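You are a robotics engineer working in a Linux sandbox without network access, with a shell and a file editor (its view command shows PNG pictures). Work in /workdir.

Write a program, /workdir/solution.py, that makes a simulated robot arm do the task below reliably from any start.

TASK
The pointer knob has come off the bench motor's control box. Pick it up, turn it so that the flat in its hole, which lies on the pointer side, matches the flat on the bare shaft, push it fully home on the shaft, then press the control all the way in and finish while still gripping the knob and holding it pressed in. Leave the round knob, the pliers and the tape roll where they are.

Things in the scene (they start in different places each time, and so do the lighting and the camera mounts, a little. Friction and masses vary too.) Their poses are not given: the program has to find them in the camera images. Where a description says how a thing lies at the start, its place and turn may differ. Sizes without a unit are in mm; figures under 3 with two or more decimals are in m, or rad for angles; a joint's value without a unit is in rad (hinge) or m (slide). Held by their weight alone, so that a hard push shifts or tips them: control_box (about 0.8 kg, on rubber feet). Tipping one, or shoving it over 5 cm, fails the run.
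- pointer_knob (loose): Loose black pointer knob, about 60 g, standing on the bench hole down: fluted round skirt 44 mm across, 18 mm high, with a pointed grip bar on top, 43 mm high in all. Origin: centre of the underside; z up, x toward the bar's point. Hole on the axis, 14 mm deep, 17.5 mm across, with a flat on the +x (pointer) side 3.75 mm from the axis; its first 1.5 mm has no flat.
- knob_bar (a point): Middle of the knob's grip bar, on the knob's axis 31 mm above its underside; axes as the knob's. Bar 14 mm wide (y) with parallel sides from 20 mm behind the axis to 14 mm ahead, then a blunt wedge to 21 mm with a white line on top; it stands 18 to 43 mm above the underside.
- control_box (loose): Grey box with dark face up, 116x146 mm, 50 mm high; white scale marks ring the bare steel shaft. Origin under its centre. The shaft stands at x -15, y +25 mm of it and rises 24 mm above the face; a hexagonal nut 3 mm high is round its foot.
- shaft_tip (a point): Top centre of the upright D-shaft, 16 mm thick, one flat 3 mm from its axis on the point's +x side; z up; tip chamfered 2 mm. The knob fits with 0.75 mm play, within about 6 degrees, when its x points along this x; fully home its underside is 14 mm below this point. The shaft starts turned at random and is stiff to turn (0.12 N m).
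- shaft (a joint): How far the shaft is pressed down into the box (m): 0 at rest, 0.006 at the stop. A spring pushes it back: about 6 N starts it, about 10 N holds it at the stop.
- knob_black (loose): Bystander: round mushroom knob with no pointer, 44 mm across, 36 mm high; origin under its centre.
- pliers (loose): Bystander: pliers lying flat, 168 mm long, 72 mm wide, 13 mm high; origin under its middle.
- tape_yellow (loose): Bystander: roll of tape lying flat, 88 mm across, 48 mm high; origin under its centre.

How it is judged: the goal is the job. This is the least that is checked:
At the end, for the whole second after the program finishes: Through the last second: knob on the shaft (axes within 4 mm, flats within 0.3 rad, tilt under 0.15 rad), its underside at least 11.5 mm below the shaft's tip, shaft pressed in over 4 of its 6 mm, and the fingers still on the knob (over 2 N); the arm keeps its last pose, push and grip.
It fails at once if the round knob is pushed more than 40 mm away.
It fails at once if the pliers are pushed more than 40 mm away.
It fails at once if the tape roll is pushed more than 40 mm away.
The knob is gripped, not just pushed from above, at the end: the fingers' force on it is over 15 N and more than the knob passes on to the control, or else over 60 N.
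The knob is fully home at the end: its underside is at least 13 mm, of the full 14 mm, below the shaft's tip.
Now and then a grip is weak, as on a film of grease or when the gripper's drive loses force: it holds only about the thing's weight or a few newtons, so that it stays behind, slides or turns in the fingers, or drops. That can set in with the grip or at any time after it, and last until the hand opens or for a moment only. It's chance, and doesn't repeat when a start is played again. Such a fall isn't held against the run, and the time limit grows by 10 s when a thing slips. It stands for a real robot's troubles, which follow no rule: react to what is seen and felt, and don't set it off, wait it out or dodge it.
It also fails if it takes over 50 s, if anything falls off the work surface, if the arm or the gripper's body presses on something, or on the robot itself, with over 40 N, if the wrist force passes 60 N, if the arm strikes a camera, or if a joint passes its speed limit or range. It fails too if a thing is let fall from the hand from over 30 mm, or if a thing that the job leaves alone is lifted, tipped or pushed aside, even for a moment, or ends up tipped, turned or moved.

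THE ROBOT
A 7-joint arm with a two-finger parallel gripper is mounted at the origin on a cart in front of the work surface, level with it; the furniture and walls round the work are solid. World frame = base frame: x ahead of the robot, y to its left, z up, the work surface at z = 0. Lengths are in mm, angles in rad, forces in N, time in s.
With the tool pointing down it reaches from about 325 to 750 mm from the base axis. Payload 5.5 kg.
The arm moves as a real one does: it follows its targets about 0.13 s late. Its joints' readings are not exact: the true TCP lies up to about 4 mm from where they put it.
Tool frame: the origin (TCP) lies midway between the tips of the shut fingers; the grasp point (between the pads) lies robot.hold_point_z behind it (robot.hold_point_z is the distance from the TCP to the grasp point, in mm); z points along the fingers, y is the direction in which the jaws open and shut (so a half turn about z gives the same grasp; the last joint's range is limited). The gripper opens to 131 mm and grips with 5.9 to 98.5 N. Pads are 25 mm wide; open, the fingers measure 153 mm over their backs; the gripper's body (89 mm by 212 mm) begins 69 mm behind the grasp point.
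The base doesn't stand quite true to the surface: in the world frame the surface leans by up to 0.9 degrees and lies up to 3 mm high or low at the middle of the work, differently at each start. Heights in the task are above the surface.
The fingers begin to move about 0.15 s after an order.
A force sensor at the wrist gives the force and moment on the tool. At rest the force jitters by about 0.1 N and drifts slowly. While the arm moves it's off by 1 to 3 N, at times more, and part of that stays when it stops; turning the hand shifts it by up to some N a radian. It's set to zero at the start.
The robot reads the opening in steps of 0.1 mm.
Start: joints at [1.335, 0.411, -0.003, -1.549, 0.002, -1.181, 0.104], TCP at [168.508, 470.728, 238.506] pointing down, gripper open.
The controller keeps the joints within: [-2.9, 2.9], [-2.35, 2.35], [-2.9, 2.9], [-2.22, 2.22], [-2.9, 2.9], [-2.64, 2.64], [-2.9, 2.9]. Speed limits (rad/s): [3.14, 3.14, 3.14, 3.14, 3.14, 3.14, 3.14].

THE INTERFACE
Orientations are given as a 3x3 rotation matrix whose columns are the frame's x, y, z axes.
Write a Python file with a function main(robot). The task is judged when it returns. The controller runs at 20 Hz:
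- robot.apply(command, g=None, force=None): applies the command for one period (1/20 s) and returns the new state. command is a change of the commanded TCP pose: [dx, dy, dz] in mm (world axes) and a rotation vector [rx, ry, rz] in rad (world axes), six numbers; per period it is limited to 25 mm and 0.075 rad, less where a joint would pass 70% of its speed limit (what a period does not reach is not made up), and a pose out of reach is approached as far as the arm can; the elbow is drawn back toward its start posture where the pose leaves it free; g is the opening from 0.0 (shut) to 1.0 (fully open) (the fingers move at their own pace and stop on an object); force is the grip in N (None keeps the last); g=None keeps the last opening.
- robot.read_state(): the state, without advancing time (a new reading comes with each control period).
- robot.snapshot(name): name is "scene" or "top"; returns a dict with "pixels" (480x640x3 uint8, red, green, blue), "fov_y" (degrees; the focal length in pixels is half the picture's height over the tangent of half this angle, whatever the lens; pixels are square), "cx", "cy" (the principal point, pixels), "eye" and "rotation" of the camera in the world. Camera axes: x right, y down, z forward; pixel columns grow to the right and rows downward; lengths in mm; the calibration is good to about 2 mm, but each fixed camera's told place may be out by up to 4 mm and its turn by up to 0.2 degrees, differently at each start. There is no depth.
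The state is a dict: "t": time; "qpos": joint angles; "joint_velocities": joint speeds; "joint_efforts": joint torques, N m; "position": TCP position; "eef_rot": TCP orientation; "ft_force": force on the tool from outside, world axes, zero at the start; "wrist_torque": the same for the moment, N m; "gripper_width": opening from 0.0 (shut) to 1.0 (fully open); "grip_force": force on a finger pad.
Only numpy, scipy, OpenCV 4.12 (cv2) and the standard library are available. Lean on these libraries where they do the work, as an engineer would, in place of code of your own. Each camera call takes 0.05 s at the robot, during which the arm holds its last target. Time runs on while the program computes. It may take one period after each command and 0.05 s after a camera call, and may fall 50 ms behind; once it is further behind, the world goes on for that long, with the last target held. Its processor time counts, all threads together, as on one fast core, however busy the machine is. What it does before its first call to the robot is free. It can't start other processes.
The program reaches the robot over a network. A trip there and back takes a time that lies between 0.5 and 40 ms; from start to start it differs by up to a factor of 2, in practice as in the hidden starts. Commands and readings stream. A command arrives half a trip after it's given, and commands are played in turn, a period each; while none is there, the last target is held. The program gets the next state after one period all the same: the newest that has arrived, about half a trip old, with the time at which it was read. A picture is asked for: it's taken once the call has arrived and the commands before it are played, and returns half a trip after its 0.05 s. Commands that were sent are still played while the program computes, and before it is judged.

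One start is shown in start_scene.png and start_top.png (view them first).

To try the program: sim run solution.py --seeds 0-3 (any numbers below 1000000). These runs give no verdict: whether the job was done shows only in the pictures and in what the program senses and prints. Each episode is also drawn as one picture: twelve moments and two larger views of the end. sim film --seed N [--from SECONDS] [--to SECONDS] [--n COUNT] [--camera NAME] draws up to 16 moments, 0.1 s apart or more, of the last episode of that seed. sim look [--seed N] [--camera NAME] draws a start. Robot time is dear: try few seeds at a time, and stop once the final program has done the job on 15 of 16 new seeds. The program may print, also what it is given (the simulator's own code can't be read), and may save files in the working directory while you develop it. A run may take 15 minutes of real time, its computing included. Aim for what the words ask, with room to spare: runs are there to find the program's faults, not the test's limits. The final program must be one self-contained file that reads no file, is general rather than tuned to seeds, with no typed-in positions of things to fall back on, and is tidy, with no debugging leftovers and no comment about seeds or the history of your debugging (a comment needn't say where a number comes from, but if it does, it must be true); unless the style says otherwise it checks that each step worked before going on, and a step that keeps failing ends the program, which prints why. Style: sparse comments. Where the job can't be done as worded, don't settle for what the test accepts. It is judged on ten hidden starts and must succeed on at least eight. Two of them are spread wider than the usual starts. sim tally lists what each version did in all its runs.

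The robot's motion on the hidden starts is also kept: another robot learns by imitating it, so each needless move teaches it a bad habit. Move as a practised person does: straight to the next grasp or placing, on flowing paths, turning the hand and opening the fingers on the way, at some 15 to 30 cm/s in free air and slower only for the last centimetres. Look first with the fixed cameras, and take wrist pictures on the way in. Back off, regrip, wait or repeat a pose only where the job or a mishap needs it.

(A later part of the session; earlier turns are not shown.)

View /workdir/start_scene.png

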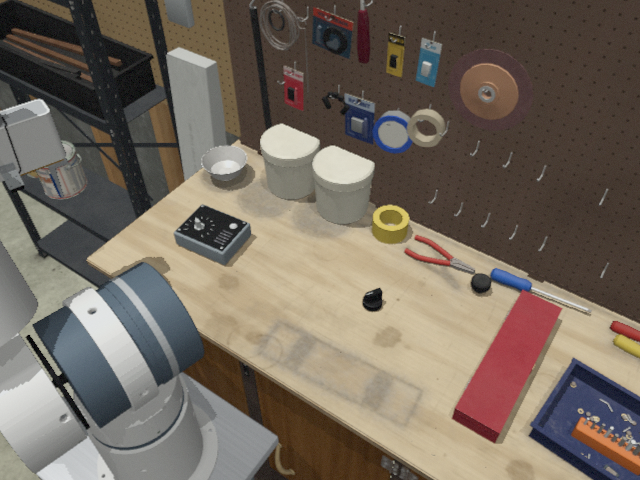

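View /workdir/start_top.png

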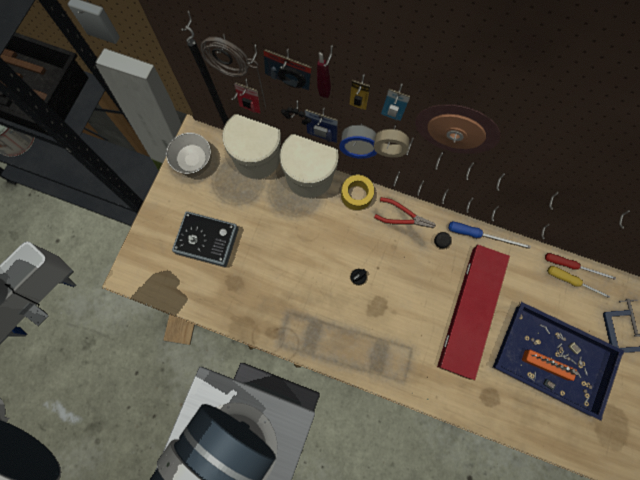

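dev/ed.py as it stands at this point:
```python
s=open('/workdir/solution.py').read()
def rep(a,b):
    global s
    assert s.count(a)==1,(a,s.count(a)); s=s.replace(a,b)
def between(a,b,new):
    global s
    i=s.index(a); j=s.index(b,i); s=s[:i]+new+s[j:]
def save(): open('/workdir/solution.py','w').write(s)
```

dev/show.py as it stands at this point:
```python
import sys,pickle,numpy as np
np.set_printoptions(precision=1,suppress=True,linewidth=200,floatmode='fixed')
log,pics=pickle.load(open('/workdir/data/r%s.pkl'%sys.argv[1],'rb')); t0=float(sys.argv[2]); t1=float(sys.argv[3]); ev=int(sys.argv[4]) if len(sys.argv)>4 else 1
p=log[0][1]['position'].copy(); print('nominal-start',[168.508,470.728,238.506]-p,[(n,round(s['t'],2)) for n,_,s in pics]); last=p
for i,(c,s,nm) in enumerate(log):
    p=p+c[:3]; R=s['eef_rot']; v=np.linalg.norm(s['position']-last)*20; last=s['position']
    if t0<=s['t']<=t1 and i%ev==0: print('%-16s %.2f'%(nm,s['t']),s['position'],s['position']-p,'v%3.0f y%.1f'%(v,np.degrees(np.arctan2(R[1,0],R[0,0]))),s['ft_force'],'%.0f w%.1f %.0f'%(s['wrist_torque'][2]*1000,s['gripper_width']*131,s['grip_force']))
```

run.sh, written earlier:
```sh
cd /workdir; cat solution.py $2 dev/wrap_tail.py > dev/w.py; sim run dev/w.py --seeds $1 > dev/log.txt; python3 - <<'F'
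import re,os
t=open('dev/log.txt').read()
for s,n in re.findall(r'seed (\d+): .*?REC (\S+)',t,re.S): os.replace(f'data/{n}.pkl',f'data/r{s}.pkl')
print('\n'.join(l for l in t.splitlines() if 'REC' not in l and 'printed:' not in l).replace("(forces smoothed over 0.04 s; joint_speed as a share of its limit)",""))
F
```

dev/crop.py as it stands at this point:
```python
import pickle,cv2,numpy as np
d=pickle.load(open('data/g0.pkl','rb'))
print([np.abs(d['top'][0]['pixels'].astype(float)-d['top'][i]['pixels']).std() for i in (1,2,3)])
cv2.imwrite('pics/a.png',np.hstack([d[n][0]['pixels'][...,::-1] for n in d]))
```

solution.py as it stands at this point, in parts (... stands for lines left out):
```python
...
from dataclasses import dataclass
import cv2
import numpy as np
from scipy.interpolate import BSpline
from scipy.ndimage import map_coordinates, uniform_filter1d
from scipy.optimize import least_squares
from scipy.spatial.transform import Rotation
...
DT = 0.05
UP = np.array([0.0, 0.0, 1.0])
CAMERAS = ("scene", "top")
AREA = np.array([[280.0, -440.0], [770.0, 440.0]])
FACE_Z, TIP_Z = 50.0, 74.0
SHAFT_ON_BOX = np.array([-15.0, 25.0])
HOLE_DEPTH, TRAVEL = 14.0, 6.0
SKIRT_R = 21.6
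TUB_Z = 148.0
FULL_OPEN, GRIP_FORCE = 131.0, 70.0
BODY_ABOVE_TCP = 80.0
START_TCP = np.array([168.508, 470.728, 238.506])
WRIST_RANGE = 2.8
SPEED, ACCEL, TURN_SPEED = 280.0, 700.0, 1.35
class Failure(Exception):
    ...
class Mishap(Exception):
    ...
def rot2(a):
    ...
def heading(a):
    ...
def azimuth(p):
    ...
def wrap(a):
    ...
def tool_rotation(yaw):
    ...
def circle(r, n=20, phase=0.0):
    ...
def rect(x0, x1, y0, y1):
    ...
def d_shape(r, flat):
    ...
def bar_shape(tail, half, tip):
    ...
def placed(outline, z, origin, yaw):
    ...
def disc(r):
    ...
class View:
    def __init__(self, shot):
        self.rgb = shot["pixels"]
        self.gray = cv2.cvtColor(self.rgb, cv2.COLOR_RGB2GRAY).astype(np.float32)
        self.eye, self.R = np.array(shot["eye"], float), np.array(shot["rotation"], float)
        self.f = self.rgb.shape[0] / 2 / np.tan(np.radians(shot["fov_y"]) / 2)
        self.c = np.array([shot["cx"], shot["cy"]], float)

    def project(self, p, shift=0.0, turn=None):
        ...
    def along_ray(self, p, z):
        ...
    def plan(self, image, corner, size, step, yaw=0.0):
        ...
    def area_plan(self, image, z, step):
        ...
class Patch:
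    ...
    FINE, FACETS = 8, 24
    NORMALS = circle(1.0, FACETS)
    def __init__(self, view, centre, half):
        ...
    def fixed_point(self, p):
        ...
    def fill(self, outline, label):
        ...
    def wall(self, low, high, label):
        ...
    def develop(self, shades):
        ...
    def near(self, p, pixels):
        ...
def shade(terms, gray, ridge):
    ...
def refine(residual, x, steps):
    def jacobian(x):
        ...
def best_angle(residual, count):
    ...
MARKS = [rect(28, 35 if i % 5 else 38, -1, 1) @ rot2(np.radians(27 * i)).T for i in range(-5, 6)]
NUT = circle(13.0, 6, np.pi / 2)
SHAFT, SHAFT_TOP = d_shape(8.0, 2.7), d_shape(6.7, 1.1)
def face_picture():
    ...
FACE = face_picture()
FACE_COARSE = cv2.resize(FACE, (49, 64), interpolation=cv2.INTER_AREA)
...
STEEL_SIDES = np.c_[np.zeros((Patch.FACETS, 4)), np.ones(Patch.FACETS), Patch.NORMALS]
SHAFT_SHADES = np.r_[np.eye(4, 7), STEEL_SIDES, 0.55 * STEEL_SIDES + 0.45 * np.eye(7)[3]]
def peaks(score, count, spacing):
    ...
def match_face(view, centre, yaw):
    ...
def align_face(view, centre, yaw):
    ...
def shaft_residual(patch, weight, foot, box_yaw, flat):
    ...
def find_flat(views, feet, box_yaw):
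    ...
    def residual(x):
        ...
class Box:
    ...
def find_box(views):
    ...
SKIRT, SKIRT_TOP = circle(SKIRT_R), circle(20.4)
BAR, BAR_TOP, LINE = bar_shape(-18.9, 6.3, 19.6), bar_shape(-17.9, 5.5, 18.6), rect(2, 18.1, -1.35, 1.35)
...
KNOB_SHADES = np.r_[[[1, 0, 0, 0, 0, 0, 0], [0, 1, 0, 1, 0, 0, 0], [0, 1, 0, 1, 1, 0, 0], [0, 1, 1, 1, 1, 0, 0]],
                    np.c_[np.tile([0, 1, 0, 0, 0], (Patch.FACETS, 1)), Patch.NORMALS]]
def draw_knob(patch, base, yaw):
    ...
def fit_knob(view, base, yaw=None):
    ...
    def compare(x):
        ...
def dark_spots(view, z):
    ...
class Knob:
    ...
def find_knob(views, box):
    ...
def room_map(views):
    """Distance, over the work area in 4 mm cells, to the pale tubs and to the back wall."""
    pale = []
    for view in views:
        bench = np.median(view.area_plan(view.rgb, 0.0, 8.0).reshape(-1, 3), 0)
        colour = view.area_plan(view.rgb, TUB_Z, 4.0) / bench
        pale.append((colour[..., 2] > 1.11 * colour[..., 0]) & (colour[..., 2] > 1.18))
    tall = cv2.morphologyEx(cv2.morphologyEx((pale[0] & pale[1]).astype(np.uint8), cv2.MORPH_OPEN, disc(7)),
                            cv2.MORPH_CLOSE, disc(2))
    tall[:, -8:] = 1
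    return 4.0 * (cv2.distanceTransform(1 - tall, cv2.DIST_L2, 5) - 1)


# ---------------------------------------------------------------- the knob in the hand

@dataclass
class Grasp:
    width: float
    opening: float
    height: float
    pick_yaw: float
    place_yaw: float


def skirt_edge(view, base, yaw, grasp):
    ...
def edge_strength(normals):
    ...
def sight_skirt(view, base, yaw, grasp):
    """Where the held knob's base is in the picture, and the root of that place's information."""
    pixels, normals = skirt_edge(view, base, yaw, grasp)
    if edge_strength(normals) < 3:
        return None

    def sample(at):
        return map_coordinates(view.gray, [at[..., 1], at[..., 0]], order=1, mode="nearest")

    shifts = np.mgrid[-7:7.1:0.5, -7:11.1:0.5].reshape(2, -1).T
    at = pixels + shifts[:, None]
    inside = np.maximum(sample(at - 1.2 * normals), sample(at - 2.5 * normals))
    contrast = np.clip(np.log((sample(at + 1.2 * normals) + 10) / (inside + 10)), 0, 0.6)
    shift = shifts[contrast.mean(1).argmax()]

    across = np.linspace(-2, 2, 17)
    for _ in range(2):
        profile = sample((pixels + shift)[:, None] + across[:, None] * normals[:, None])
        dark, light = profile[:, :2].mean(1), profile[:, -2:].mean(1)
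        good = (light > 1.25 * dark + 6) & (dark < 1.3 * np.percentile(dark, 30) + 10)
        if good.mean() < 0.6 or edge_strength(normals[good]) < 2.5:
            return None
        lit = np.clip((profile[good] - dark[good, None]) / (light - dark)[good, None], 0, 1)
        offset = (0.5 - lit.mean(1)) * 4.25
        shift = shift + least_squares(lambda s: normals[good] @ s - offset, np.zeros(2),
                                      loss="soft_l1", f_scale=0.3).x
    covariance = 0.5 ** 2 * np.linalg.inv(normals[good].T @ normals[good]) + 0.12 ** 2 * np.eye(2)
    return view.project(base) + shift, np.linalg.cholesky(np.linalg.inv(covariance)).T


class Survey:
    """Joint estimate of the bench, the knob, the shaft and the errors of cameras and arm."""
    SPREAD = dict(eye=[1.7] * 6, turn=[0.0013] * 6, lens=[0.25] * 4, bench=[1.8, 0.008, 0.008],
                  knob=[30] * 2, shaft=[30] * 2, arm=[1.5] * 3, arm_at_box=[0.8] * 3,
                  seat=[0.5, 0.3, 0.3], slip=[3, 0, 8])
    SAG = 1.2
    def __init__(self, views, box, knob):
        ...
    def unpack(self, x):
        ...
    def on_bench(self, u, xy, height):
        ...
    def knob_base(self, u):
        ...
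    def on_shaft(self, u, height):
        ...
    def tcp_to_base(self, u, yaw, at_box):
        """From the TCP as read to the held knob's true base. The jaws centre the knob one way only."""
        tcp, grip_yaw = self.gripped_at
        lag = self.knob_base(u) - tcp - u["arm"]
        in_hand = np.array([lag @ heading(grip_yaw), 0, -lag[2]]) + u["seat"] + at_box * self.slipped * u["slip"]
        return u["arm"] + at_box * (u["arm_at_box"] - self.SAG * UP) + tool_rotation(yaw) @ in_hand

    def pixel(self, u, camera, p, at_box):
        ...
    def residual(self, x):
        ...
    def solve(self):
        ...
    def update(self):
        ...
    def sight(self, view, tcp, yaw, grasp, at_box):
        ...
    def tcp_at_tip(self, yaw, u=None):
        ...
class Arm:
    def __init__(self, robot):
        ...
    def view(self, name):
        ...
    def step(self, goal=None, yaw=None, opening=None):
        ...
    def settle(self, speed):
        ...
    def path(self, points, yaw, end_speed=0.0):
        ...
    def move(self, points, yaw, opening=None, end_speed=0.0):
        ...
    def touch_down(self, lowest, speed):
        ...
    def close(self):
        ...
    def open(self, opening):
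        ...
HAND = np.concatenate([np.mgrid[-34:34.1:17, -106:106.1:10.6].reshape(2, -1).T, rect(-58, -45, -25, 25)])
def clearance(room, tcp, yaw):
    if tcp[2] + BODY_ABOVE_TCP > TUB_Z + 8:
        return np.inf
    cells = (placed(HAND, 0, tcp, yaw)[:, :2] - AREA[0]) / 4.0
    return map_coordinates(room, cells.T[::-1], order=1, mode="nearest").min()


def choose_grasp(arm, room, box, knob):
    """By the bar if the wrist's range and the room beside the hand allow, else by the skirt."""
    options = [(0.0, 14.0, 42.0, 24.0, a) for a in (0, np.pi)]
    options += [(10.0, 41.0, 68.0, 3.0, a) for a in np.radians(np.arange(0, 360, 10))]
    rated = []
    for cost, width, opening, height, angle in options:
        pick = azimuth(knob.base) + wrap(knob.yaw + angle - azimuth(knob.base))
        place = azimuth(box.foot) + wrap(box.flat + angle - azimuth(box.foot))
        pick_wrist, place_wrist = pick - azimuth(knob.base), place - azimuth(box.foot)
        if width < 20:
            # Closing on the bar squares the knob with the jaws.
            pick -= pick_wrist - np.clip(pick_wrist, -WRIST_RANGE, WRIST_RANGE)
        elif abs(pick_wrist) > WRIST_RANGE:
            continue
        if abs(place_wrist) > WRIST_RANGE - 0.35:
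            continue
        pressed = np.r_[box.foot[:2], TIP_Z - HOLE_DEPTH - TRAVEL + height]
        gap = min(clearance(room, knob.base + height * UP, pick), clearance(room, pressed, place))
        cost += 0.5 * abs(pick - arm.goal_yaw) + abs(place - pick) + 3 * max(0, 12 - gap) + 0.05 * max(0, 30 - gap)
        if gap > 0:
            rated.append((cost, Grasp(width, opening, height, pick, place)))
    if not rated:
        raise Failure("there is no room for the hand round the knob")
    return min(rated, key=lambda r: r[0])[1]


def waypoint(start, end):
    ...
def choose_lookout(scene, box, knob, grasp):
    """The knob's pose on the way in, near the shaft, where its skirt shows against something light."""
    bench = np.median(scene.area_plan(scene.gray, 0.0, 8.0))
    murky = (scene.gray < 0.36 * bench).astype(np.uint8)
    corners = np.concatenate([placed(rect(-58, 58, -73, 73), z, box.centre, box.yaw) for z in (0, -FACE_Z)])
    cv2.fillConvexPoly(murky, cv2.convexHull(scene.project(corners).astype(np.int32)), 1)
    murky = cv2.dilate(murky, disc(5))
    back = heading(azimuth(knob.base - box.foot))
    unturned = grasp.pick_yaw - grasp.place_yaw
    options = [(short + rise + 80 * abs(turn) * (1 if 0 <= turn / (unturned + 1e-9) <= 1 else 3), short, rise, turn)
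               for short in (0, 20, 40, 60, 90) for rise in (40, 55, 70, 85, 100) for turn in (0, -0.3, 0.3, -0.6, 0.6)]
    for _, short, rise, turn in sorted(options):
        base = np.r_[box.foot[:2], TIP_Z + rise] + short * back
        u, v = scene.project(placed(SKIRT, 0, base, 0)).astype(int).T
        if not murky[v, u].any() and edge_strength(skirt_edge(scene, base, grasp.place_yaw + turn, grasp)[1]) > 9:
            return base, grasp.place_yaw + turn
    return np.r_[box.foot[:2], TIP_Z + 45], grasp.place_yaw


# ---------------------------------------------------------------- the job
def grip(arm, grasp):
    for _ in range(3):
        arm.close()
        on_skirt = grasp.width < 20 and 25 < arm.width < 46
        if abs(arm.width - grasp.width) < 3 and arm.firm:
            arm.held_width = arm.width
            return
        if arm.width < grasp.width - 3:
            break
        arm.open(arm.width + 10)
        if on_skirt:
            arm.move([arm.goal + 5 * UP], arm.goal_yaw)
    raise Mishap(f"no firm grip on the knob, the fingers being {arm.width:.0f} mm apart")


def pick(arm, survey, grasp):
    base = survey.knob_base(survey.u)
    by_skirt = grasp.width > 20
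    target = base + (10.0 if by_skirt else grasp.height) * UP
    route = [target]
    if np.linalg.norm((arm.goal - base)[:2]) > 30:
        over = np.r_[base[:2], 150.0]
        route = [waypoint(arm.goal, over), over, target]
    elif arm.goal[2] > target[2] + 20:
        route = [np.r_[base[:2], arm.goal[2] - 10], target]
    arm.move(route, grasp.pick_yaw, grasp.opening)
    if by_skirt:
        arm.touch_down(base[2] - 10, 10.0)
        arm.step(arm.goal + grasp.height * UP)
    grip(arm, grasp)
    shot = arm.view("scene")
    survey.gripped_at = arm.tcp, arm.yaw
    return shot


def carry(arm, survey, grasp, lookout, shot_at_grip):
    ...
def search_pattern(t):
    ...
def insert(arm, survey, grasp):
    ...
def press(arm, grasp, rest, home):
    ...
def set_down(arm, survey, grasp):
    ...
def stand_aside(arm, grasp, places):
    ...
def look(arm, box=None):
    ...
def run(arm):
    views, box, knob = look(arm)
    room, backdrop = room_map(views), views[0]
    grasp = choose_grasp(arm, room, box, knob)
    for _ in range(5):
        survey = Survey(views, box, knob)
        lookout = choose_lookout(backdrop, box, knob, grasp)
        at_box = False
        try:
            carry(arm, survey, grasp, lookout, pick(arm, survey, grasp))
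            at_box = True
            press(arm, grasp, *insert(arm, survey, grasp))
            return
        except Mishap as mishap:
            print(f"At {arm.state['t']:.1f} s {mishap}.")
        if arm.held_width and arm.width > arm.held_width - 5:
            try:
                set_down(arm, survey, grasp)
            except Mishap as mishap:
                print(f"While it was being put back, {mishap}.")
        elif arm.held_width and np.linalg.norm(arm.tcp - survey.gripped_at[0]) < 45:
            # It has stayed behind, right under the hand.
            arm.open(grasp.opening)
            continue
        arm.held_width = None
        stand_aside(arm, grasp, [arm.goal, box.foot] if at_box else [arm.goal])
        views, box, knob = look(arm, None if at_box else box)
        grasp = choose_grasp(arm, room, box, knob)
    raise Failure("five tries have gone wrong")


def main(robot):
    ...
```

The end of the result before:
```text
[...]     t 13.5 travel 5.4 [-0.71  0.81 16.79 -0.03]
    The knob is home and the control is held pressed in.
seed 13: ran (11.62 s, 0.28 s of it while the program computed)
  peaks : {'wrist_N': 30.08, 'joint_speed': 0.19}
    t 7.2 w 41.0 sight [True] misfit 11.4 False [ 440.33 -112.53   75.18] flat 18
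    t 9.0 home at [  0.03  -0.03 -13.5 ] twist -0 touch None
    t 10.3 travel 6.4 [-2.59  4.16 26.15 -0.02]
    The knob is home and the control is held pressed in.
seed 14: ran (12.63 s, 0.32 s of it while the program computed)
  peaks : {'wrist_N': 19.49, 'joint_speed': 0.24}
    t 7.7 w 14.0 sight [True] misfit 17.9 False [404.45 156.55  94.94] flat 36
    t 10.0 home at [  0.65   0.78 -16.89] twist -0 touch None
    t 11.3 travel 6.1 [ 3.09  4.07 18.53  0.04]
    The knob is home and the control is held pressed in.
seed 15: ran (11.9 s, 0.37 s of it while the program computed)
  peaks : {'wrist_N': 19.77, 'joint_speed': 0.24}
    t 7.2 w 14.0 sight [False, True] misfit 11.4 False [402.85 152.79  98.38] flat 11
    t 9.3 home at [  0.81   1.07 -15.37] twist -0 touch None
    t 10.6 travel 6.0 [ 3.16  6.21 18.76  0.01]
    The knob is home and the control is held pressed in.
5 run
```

```bash
cd /workdir; export OMP_NUM_THREADS=1 OPENBLAS_NUM_THREADS=1; cat > dev/p3.py <<'E'
import sys,pickle; sys.path[:0]=['dev','.']
from solution import *
np.set_printoptions(precision=1,suppress=True,linewidth=220)
yw=lambda s:azimuth(s['eef_rot'][:,0]); rows=[]
for k in map(int,sys.argv[1:]):
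    log,pics=pickle.load(open('data/r%d.pkl'%k,'rb'))
    views=[View(p[1]) for p in pics[:2]]; box=find_box(views); knob=find_knob(views,box); sv=Survey(views,box,knob)
    w=pics[2][2]['gripper_width']*131; g=Grasp(14 if w<20 else 41,40,24 if w<20 else 3,0,0); sv.gripped_at=pics[2][2]['position'],yw(pics[2][2]); ims=[]
    for i in(2,3):
        s=pics[i][2]; v=View(pics[i][1]); b=s['position']+sv.tcp_to_base(sv.u,yw(s),i>2); px,n=skirt_edge(v,b,yw(s),g); f=sight_skirt(v,b,yw(s),g)
        print(k,i,'rel yaw %.0f'%np.degrees(wrap(yw(s)-azimuth(v.eye-b))),len(px),'%.1f'%edge_strength(n),None if f is None else f[0]-v.project(b))
        if f: px+=f[0]-v.project(b)
        o=v.project(b).astype(int)-[22,30]; im=cv2.resize(v.rgb[o[1]:o[1]+45,o[0]:o[0]+45],None,fx=9,fy=9,interpolation=0)
        for p,q in zip(px,n): cv2.line(im,tuple(((p-o+.5)*9).astype(int).tolist()),tuple(((p+q-o+.5)*9).astype(int).tolist()),(0,255,0) if f else (255,0,0),1)
        ims.append(im)
    rows.append(np.vstack(ims))
    if w>20: print(np.array([edge_strength(skirt_edge(v,b,azimuth(v.eye-b)+a,g)[1]) for a in np.radians(np.arange(0,360,15))]))
cv2.imwrite('pics/a.png',np.hstack(rows)[...,::-1])
E
python3 dev/p3.py 5 10 13 14
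```

View /workdir/pics/a.png

```text
5 2 rel yaw -179 17 2.7 None
5 3 rel yaw 74 15 2.4 None
[3.  2.8 2.9 3.2 3.  2.4 0.9 2.3 2.9 3.1 2.8 2.7 3.  2.8 2.9 3.2 3.  2.4 0.9 2.3 2.9 3.1 2.8 2.7]
10 2 rel yaw 144 16 2.9 None
10 3 rel yaw 76 7 0.4 None
[4.1 3.3 3.2 3.8 3.1 0.6 0.  0.6 3.1 3.7 3.2 3.3 2.6 3.3 3.2 3.8 3.1 0.6 0.  0.6 3.1 3.7 3.2 3.3]
13 2 rel yaw 159 17 2.9 None
13 3 rel yaw 124 17 3.5 [-2.7 -2.7]
[4.4 3.5 4.  3.8 3.2 0.  0.  0.  3.2 3.7 4.  3.5 2.8 3.5 4.  3.8 3.2 0.  0.  0.  3.2 3.7 4.  3.5]
14 2 rel yaw 100 0 0.0 None
14 3 rel yaw 168 42 17.7 [-3.2 -6.3]
```

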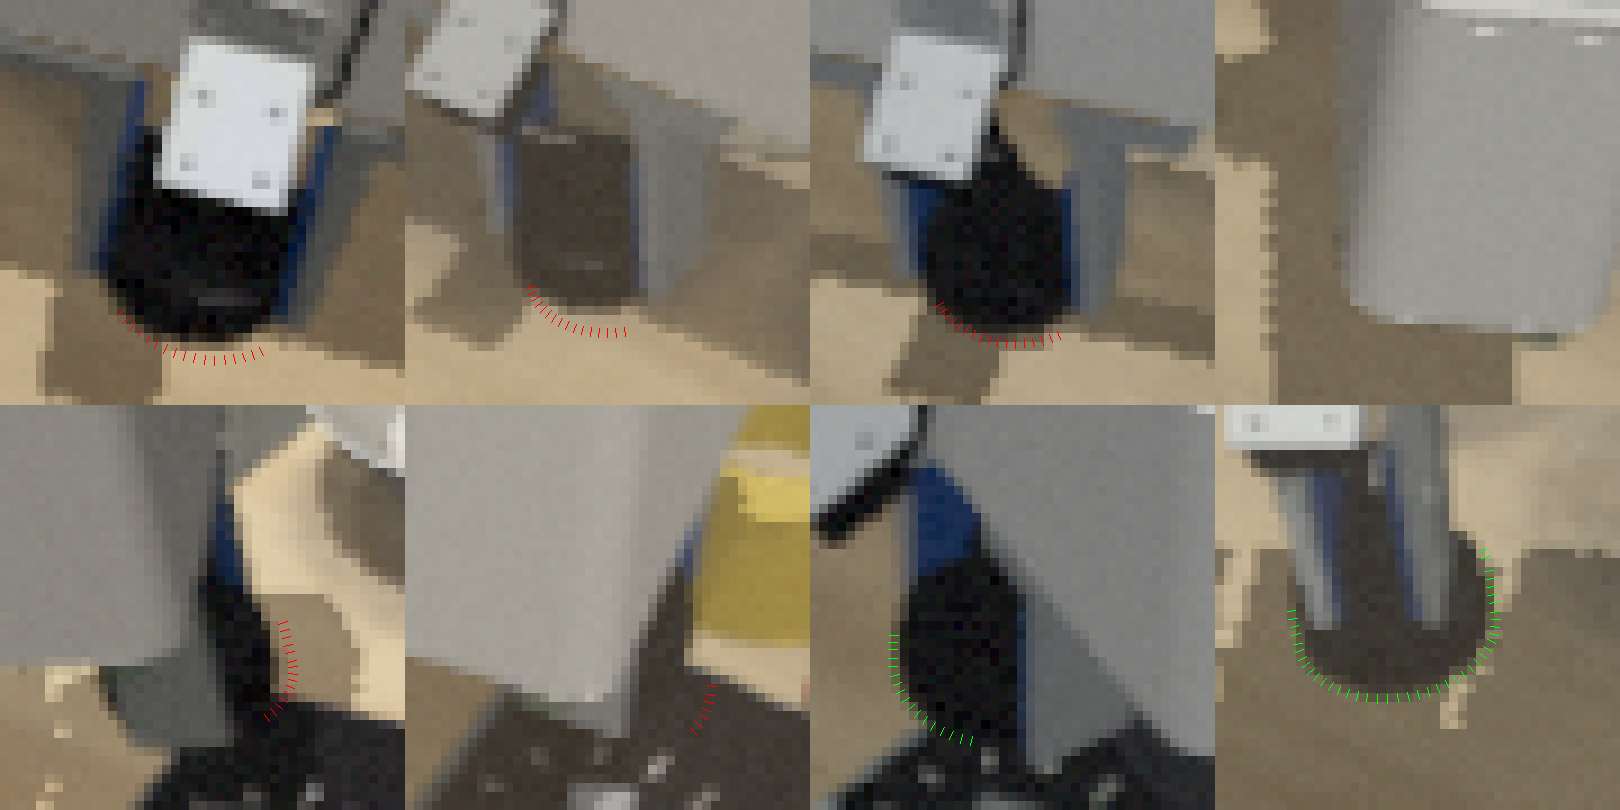

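```bash
cd /workdir; export OMP_NUM_THREADS=1 OPENBLAS_NUM_THREADS=1; python3 - <<'E'
import sys; sys.path.insert(0,'dev')
from ed import *
rep("if edge_strength(normals) < 3:","if edge_strength(normals) < 2:")
rep("edge_strength(normals[good]) < 2.5","edge_strength(normals[good]) < 1.3")
rep("np.mgrid[-7:7.1:0.5, -7:11.1:0.5]","np.mgrid[-9:9.1:0.5, -10:12.1:0.5]")
between("        u, v = scene.project(placed(SKIRT","    return np.r_[box.foot[:2], TIP_Z + 45]","""        u, v = scene.project(placed(SKIRT, 0, base, 0)).astype(int).T
        yaw = grasp.place_yaw + turn
        if murky[v, u].any() or abs(yaw - azimuth(base)) > WRIST_RANGE:
            continue
        if edge_strength(skirt_edge(scene, base, yaw, grasp)[1]) > (2.5 if grasp.by_skirt else 9):
            return base, yaw
""")
rep("""    place_yaw: float
""","""    place_yaw: float

    by_skirt = property(lambda self: self.width > 20)
""")
rep("""    by_skirt = grasp.width > 20
    target = base + (10.0 if by_skirt""","""    target = base + (9.0 if grasp.by_skirt""")
rep("    if by_skirt:","    if grasp.by_skirt:")
rep("on_skirt = grasp.width < 20 and","on_skirt = not grasp.by_skirt and")
rep("def choose_grasp(arm, room, box, knob):","def choose_grasp(arm, scene, room, box, knob):")
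s_=None
import ed
ed.s=ed.s.replace("choose_grasp(arm, room, box, knob)","choose_grasp(arm, backdrop, room, box, knob)")
rep("""        elif abs(pick_wrist) > WRIST_RANGE:
            continue
""","""        elif abs(pick_wrist) > WRIST_RANGE:
            continue
        else:
            # Jaws in line with the camera would hide the skirt.
            cost += 2 * np.sin(place - azimuth(scene.eye - box.foot)) ** 6
""")
save()
E
python3 dev/p3.py 5 10 13 14 | grep rel; python3 dev/replay.py | head -18; python3 dev/show.py 5 0 10.5 4
```

View /workdir/pics/a.png

```text
5 2 rel yaw -179 17 2.7 [-1.1 -1.2]
5 3 rel yaw 74 15 2.4 [-1.4 -0.5]
10 2 rel yaw 144 16 2.9 [-2.1 -2. ]
10 3 rel yaw 76 7 0.4 None
13 2 rel yaw 159 17 2.9 [-1.6 -0.4]
13 3 rel yaw 124 17 3.5 [-2.7 -2.7]
14 2 rel yaw 100 0 0.0 None
14 3 rel yaw 168 42 17.7 [-3.2 -6.3]
data/r0.pkl err [1.0 0.6 0.9] sd [1.3 1.3 1.5] mis 16.0 20.3 [ 48.3 207.1] [ 2.3 -0.1  0.2]
data/r1.pkl err [-0.4 -0.4  1.9] sd [1.2 0.9 1.8] mis 18.2 19.7 [ -39.2 -367.8] [ 1.9 -0.2  0.1]
data/r2.pkl err [ 0.1 -0.2  0.3] sd [1.3 0.8 1.7] mis 14.4 14.6 [ 172.4 -362.2] [ 1.3 -0.3  0.5]
data/r3.pkl err [ 0.8  0.1 -1.3] sd [1.5 0.8 1.9] mis 6.5 7.0 [  41.5 -382.5] [-0.3 -0.0  0.2]
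data/r4.pkl err [ 1.2  0.2 -0.5] sd [1.2 1.1 1.5] mis 7.1 8.3 [-26.7 213.1] [ 0.9  0.0 -0.3]
data/r5.pkl err [-0.1  0.9  3.4] sd [1.4 1.9 2.2] mis 5.3 17.3 [-168.3  639.9] [ 0.8 -0.2  0.5]
data/r6.pkl err [0.5 0.2 1.9] sd [1.1 1.3 1.8] mis 10.1 16.2 [-189.5  294.4] [ 2.9 -0.3  0.1]
data/r7.pkl err [0.0 2.9 3.6] sd [1.3 0.9 1.8] mis 12.4 45.0 [ -23.5 -410.7] [ 0.8 -0.2  0.3]
data/r8.pkl err [ 1.1  0.6 -0.4] sd [1.5 1.6 2.0] mis 5.8 6.6 [ 38.7 419.1] [ 1.4 -0.2 -0.4]
data/r9.pkl err [-2.3 -0.9  4.9] sd [1.3 1.0 1.8] mis 16.0 24.9 [-116.4 -328.5] [ 1.8 -0.1 -0.3]
data/r10.pkl err [-2.0 -0.7 -0.8] sd [1.6 2.6 2.0] mis 7.0 9.3 [ -79.3 -362.7] [1.8 0.2 0.3]
data/r11.pkl err [ 1.2  0.9 -1.4] sd [1.3 1.4 1.9] mis 8.5 9.2 [-99.9 424.6] [-0.3  0.1 -0.5]
data/r12.pkl err [ 0.4  0.4 -1.6] sd [1.5 0.8 1.9] mis 8.2 9.5 [ -28.2 -317.7] [ 1.0  0.1 -0.1]
data/r13.pkl err [ 0.1 -0.2  0.3] sd [1.0 0.8 1.6] mis 11.7 11.8 [-115.1 -236.0] [ 0.9 -0.0  0.1]
data/r14.pkl err [ 0.6  0.7 -2.7] sd [1.4 1.6 2.0] mis 17.9 22.5 [-136.8  405.2] [ 0.7  0.3 -0.7]
data/r15.pkl err [ 0.7  1.1 -1.2] sd [1.3 1.5 1.8] mis 11.4 11.9 [-67.0 337.9] [ 0.8 -0.1  0.2]
[0.2 0.4 0.5] [1.0 0.9 2.1]
eye [ 0.1 -0.5 -0.6 -0.1 -0.6 -0.1] [0.5 0.4 0.4 0.5 0.5 0.2]
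nominal-start [ 1.1 -0.4  0.3] [('scene', 0.07), ('top', 0.14), ('scene', 6.88), ('scene', 10.45)]
start            0.00 [167.4 471.1 238.2] [0.0 0.0 0.0] v  0 y70.3 [0.0 0.0 0.0] 3 w131.0 0
move<pick        0.60 [167.6 471.4 239.0] [-5.1  9.2  1.7] v 11 y70.3 [-0.3 -0.1 -0.3] -5 w129.4 0
move<pick        0.80 [177.2 456.3 237.3] [-13.5  24.8   3.5] v158 y69.5 [ 0.3  1.8 -0.7] 5 w88.3 0
move<pick        1.00 [199.3 419.7 233.5] [-18.5  34.3   4.9] v247 y66.8 [-2.1  1.8  2.0] 13 w68.4 0
move<pick        1.20 [227.3 372.8 228.8] [-18.7  35.5   5.6] v280 y63.5 [-1.3  1.7  1.0] 7 w67.9 0
move<pick        1.40 [255.6 324.8 223.6] [-18.6  35.6   5.8] v280 y60.2 [ 1.2 -1.9 -0.2] 9 w67.9 0
move<pick        1.60 [283.9 276.8 218.3] [-18.6  35.6   5.9] v280 y56.8 [ 1.1  1.8 -1.6] 6 w67.9 0
move<pick        1.80 [312.3 229.0 213.7] [-18.5  35.9   6.7] v277 y53.5 [ 0.1 -1.6 -0.8] -8 w67.9 0
move<pick        2.00 [340.9 181.4 210.2] [-18.1  36.3   8.6] v281 y50.1 [1.3 0.1 1.9] -6 w67.9 0
move<pick        2.20 [366.3 131.7 203.1] [-20.9  34.7   6.9] v278 y46.7 [-0.2  1.0 -0.1] -5 w67.9 0
move<pick        2.40 [394.6  84.0 197.8] [-20.9  35.0   7.0] v279 y43.4 [-0.9 -2.2  0.3] -4 w67.9 0
move<pick        2.60 [424.2  32.6 193.3] [-19.5  31.7   7.9] v304 y39.6 [ 1.8 -0.4  1.6] -4 w67.9 0
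move<pick        2.80 [451.8 -15.6 188.0] [-20.1  31.6   8.0] v279 y36.3 [1.7 0.2 0.1] 1 w67.9 0
move<pick        3.00 [479.6 -63.3 182.6] [-20.5  32.0   8.0] v274 y32.9 [ 1.2 -2.5  0.9] -10 w67.9 0
move<pick        3.20 [ 507.6 -109.7  176.9] [-20.7  33.5   7.7] v280 y29.4 [ 2.5 -1.4  2.7] -13 w67.9 0
move<pick        3.40 [ 535.6 -157.9  171.5] [-20.9  33.4   8.2] v280 y26.2 [-0.2 -0.6 -0.4] -11 w67.9 0
move<pick        3.60 [ 563.8 -205.8  164.4] [-20.2  32.1  14.0] v280 y23.0 [-0.7  1.2 -0.2] -18 w67.9 0
move<pick        3.80 [ 590.6 -251.8  147.7] [-17.3  26.9  25.7] v279 y19.7 [ 1.4 -1.5 -0.3] -8 w67.9 0
move<pick        4.00 [ 611.8 -289.5  114.6] [-11.2  15.0  33.2] v267 y16.5 [ 3.3 -0.3  0.4] 2 w67.9 0
move<pick        4.20 [ 622.0 -309.7   72.9] [-6.8  4.5 28.1] v218 y14.6 [ 0.7 -1.0  0.5] -1 w67.9 0
move<pick        4.40 [ 628.2 -316.1   38.8] [-2.0  0.6 18.4] v154 y14.5 [ 2.3 -0.3  0.1] -14 w67.9 0
move<pick        4.60 [ 633.2 -317.9   19.0] [ 2.7 -0.9  9.3] v 72 y14.5 [ 1.9 -0.5 -0.2] 2 w67.9 0
settle<touch_down 4.80 [ 632.3 -317.6   10.4] [ 1.8 -0.6  2.1] v 22 y14.5 [ 0.7 -0.3 -0.9] -14 w67.9 0
touch_down<pick  5.00 [ 631.3 -317.3    7.5] [ 0.8 -0.3  0.7] v 17 y14.5 [ 0.3  0.0 -0.1] -10 w67.9 0
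touch_down<pick  5.20 [ 630.8 -317.1    4.8] [ 0.3 -0.1 -0.0] v 13 y14.5 [ 0.9 -0.1  0.4] -13 w67.9 0
touch_down<pick  5.40 [ 630.5 -317.0    2.4] [ 0.1  0.0 -0.4] v 12 y14.5 [ 1.1 -0.2 -0.4] -25 w67.9 0
touch_down<pick  5.60 [ 631.1 -317.3    1.7] [ 0.7 -0.3  0.8] v  7 y14.5 [ 1.6 -0.6 -0.3] -9 w67.9 0
touch_down<pick  5.80 [ 631.4 -317.4    0.3] [ 1.0 -0.3  1.5] v  9 y14.5 [ 1.1 -0.8  0.3] -3 w67.9 0
touch_down<pick  6.00 [ 631.5 -317.4   -1.5] [ 1.0 -0.4  1.7] v  9 y14.5 [ 1.1 -0.6  0.2] -23 w67.9 0
touch_down<pick  6.20 [ 631.6 -317.5   -3.1] [ 1.2 -0.5  2.0] v  8 y14.5 [ 0.7 -0.6 -0.0] -11 w67.9 0
pick<run         6.40 [ 631.7 -317.6   -3.6] [ 1.3 -0.5 -2.8] v  1 y14.6 [-1.6  2.2 13.6] 56 w68.1 7
close<grip       6.60 [ 633.0 -318.0   -1.0] [ 2.6 -0.9 -0.2] v 27 y14.5 [ 1.4 -0.3  0.1] -12 w66.3 0
close<grip       6.80 [ 632.0 -317.7   -0.6] [ 1.6 -0.6  0.2] v  2 y14.5 [ 1.2 -0.9  0.7] -17 w40.6 70
move<carry       7.08 [ 631.1 -317.0   -0.3] [ 0.7 -0.3 -6.6] v 11 y14.5 [ 0.5 -0.6 -1.3] -9 w40.6 70
move<carry       7.28 [ 630.2 -316.0   12.5] [  1.3  -5.1 -24.4] v111 y14.5 [ 1.0 -1.7 -0.4] 14 w40.6 70
move<carry       7.47 [ 626.8 -311.2   50.0] [  4.9 -26.7 -29.7] v232 y14.2 [ 2.0 -2.9 -0.7] -27 w40.6 70
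move<carry       7.67 [ 621.6 -275.4   90.3] [ 11.7 -37.1 -16.5] v272 y12.3 [ 0.6 -0.9 -0.8] -4 w40.6 70
move<carry       7.88 [ 608.3 -225.8  113.3] [ 12.2 -40.4  -4.3] v283 y7.3 [ 1.3 -2.5 -0.1] -18 w40.6 70
move<carry       8.07 [ 594.5 -171.8  121.6] [ 12.5 -40.5   1.0] v282 y1.5 [ 2.2 -0.6 -0.5] -19 w40.6 70
move<carry       8.28 [ 580.4 -117.3  124.1] [ 12.5 -40.2   2.1] v281 y-4.4 [ 1.7  0.8 -1.5] -15 w40.6 70
move<carry       8.47 [566.3 -62.9 125.5] [ 12.6 -39.9   2.6] v281 y-10.4 [ 2.2  0.2 -0.1] -38 w40.6 70
move<carry       8.68 [552.3  -8.5 126.2] [ 12.7 -39.8   2.9] v281 y-16.3 [ 2.5 -0.2 -1.5] -40 w40.6 70
move<carry       8.88 [538.1  45.8 126.6] [ 12.7 -39.6   3.2] v281 y-22.3 [ 2.2 -0.4  1.8] -37 w40.6 70
move<carry       9.07 [523.9 100.1 126.7] [ 12.6 -39.5   3.4] v281 y-28.2 [ 0.7 -1.5  0.5] -50 w40.6 70
move<carry       9.28 [508.8 154.1 127.5] [ 11.6 -39.7   4.4] v279 y-34.2 [ 1.1 -1.7 -0.6] -43 w40.6 70
move<carry       9.47 [495.4 208.4 128.8] [ 11.6 -36.7   6.2] v278 y-40.1 [-0.1 -1.6 -0.3] -49 w40.6 70
move<carry       9.68 [482.3 257.2 128.2] [  9.0 -28.0   6.0] v228 y-45.4 [ 2.2 -0.6  1.0] -54 w40.6 70
move<carry       9.88 [473.3 291.3 128.3] [  6.9 -20.4   6.4] v147 y-49.7 [ 0.5 -0.2 -0.8] -62 w40.6 70
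move<carry       10.07 [467.0 314.2 128.0] [  4.0 -10.5   6.2] v 93 y-52.4 [ 0.6 -0.9 -0.4] -64 w40.6 70
settle<carry     10.28 [464.6 324.3 125.7] [ 2.3 -2.8  4.0] v 39 y-53.4 [ 1.0 -1.3 -1.6] -67 w40.6 70
```

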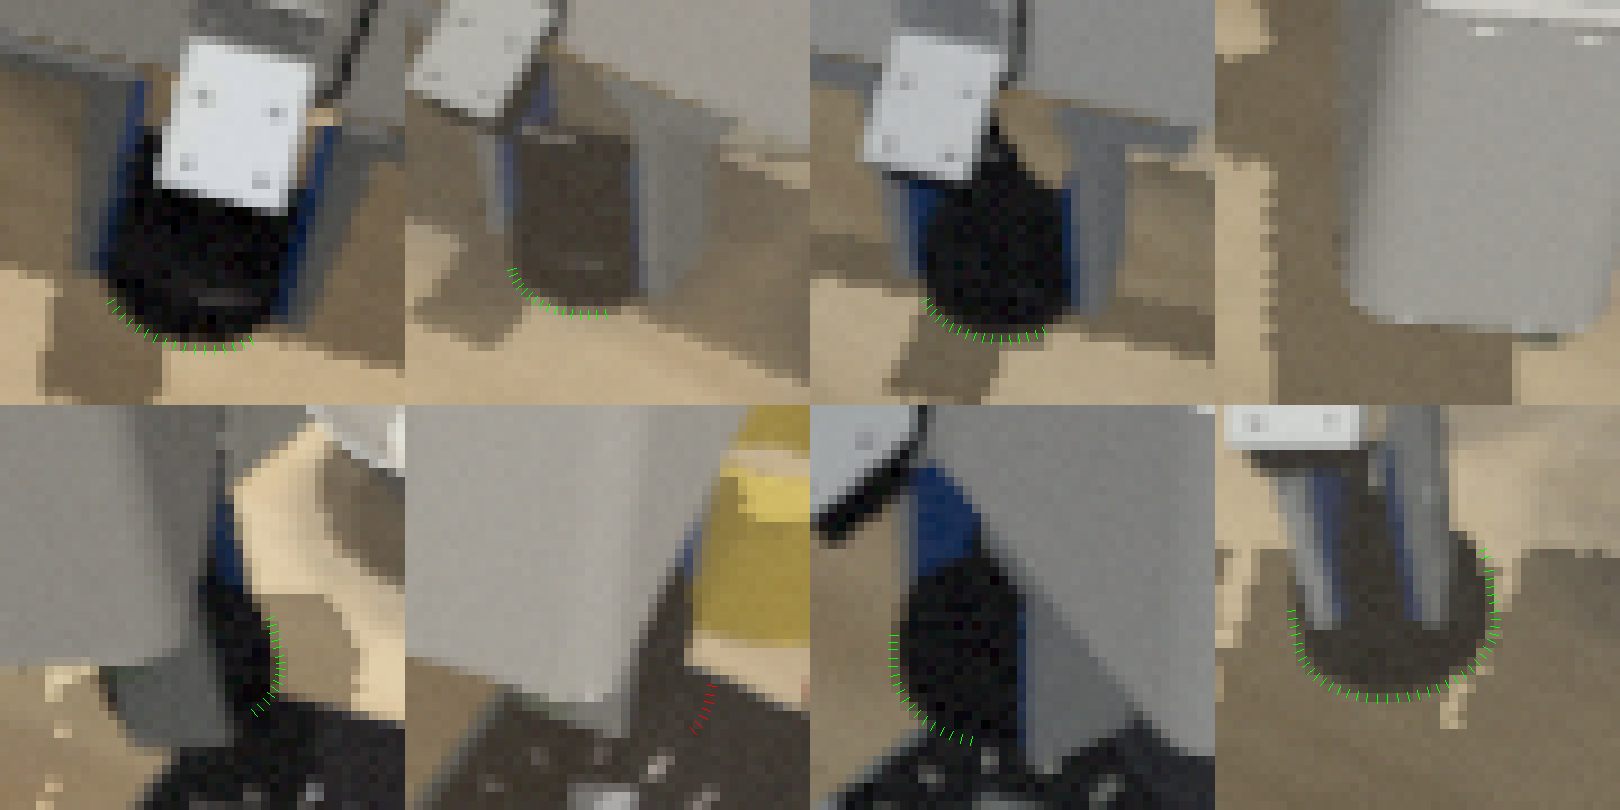

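```bash
cd /workdir; export OMP_NUM_THREADS=1 OPENBLAS_NUM_THREADS=1; cat > dev/p4.py <<'E'
import sys,pickle,copy; sys.path[:0]=['dev','.']
from solution import *
np.set_printoptions(precision=2,suppress=True,linewidth=220,floatmode='fixed')
def ev(name,sag=0,dc=0,**sp):
    C=pickle.load(open('data/cases.pk','rb')); E=[];M=[];U=[]
    for f,sv,truth,y in C:
        if f[5:] in('r7.pkl','r10.pkl'): continue
        sv.SAG=sag; sv.scale=np.concatenate(list({**sv.SPREAD,**sp}.values()))
        for v in sv.views: v.c=v.c+dc
        fit=least_squares(sv.residual,sv.x*0,method='lm'); u=sv.unpack(fit.x); E.append(truth-sv.tcp_at_tip(y,u)); M.append(2*fit.cost); U.append(u['arm'])
    print('%-22s'%name,np.mean(E,0),np.std(E,0),'mis %.1f'%np.mean(M),np.mean(U,0))
ev('base'); ev('sag',1.2); ev('dc-.5',0,-.5); ev('dc+.5',0,.5); ev('arm2.5',arm=[2.5]*3); ev('arm2.5 dc',0,-.5,arm=[2.5]*3)
ev('box1.5',arm=[2.5]*3,arm_at_box=[1.5,1.5,.8]); ev('boxz',arm=[2.5]*3,arm_at_box=[1.2,1.2,1.5]); ev('lens.1',arm=[2.5]*3,lens=[.1]*4);ev('lens.5',arm=[2.5]*3,lens=[.5]*4);ev('tilt',arm=[2.5]*3,bench=[1.8,.005,.005]); ev('turn',arm=[2.5]*3,turn=[.002]*6)
E
python3 dev/p4.py
```

```text
base                   [-0.13 -0.13  1.06] [0.83 0.45 1.95] mis 9.8 [-0.04  1.43  0.00]
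sag                    [0.34 0.28 0.32] [0.88 0.55 2.04] mis 11.2 [ 0.01  1.50 -0.00]
dc-.5                  [0.08 0.09 0.80] [0.80 0.49 1.95] mis 8.0 [-0.11  0.87  0.00]
dc+.5                  [-0.34 -0.34  1.33] [0.87 0.42 1.96] mis 12.6 [ 0.02  1.99 -0.00]
arm2.5                 [0.06 0.06 0.83] [0.82 0.49 2.04] mis 8.3 [-0.01  2.47 -0.00]
arm2.5 dc              [0.19 0.19 0.66] [0.79 0.51 2.03] mis 7.1 [-0.17  1.50  0.00]
box1.5                 [0.28 0.24 0.57] [0.74 0.46 1.99] mis 7.5 [ 0.08  2.46 -0.00]
boxz                   [-0.02 -0.01  0.98] [0.75 0.43 1.92] mis 7.5 [0.00 2.43 0.00]
lens.1                 [0.18 0.17 0.63] [0.83 0.57 2.07] mis 8.9 [-0.01  2.48  0.00]
lens.5                 [-0.09 -0.09  1.10] [0.85 0.45 2.01] mis 7.3 [-0.01  2.42  0.00]
tilt                   [0.14 0.10 0.71] [0.89 0.59 2.17] mis 8.7 [-0.04  2.49  0.00]
turn                   [0.10 0.10 0.78] [0.78 0.50 1.96] mis 7.0 [-0.02  2.00 -0.00]
```

```bash
cd /workdir; python3 - <<'E'
import sys; sys.path.insert(0,'dev')
from ed import *
rep("""at_box * (u["arm_at_box"] - self.SAG * UP)""","""at_box * u["arm_at_box"]""")
rep("    SAG = 1.2\n","")
rep("arm=[1.5] * 3, arm_at_box=[0.8] * 3","arm=[2.2] * 3, arm_at_box=[1.3, 1.3, 1.0]")
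rep("""np.array([shot["cx"], shot["cy"]], float)""","""np.array([shot["cx"], shot["cy"]], float) - 0.5""")
save()
E
cat > dev/mk.py <<'E'
import sys
open('/workdir/dev/inj.py','w').write(open('/workdir/dev/dbg.py').read()+sys.argv[1]+'''
_step=Arm.step; _S=dict(n=0)
def step(self,goal=None,yaw=None,opening=None):
    if self.held_width or 0<_S['n']<DROP[0]+DROP[1]+1:
        _S['n']+=1
        if DROP[0]<=_S['n']<DROP[0]+DROP[1]: opening=DROP[2]
        elif _S['n']==DROP[0]+DROP[1]: opening=0.
    _step(self,goal,yaw,opening)
if 'DROP' in globals(): Arm.step=step
''')
E
r(){ python3 dev/mk.py "$2"; echo "== $2"; bash dev/run.sh $1 dev/inj.py | grep -v '^1 run'; }
r 20 "INJ=[0,0,35]"; r 21 "INJ=[4,-4,-20]"; r 22 "DROP=[1,6,24]"; r 23 "DROP=[24,4,24]"
```

```text
== INJ=[0,0,35]
seed 20: ran (12.53 s, 0.32 s of it while the program computed)
  peaks : {'wrist_N': 20.58, 'joint_speed': 0.4}
    t 6.1 w 14.0 sight [False, True] misfit 6.2 False [ 446.71 -247.6    98.6 ] flat -5
    t 9.2 home at [ -1.58   4.98 -11.63] twist -17 touch [-0.7   0.56 -1.45]
    t 11.2 travel 5.9 [-4.95  2.4  19.26  0.02]
    The knob is home and the control is held pressed in.
seed 20 drawn, picture: /workdir/pics/film_37_20.png
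== INJ=[4,-4,-20]
seed 21: stopped at 50.00 s: out of time (50.0 s, 0.8 s of it while the program computed)
  peaks : {'wrist_N': 22.61, 'joint_speed': 0.38}
    t 6.2 w 14.0 sight [False, True] misfit 13.4 False [505.06 120.48  95.96] flat -8
    At 19.4 s the knob would not go on the shaft.
    t 31.5 w 14.0 sight [False, True] misfit 22.7 True [493.41 121.12  94.35] flat -14
    At 44.7 s the knob would not go on the shaft.
seed 21 drawn, picture: /workdir/pics/film_38_21.png
== DROP=[1,6,24]
seed 22: ran (17.37 s, 0.43 s of it while the program computed)
  peaks : {'wrist_N': 20.91, 'joint_speed': 0.45}
    At 4.3 s the knob slipped out of the fingers.
    t 13.1 w 14.0 sight [False, True] misfit 4.2 False [506.2  -57.62  97.96] flat -20
    t 15.2 home at [  0.3   -0.1  -14.83] twist -0 touch None
    t 16.1 travel 5.9 [-1.46  2.61 21.07  0.  ]
    The knob is home and the control is held pressed in.
seed 22 drawn, picture: /workdir/pics/film_39_22.png
== DROP=[24,4,24]
seed 23: ran (19.0 s, 0.42 s of it while the program computed)
  peaks : {'wrist_N': 17.49, 'joint_speed': 0.35}
    At 6.6 s the knob slipped out of the fingers.
    t 14.0 w 14.0 sight [False, True] misfit 3.7 False [559.81 148.34  98.49] flat -15
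    t 16.1 home at [  0.04   0.01 -15.04] twist -0 touch None
    t 17.7 travel 6.1 [ 1.14  2.13 18.   -0.  ]
    The knob is home and the control is held pressed in.
seed 23 drawn, picture: /workdir/pics/film_40_23.png
```

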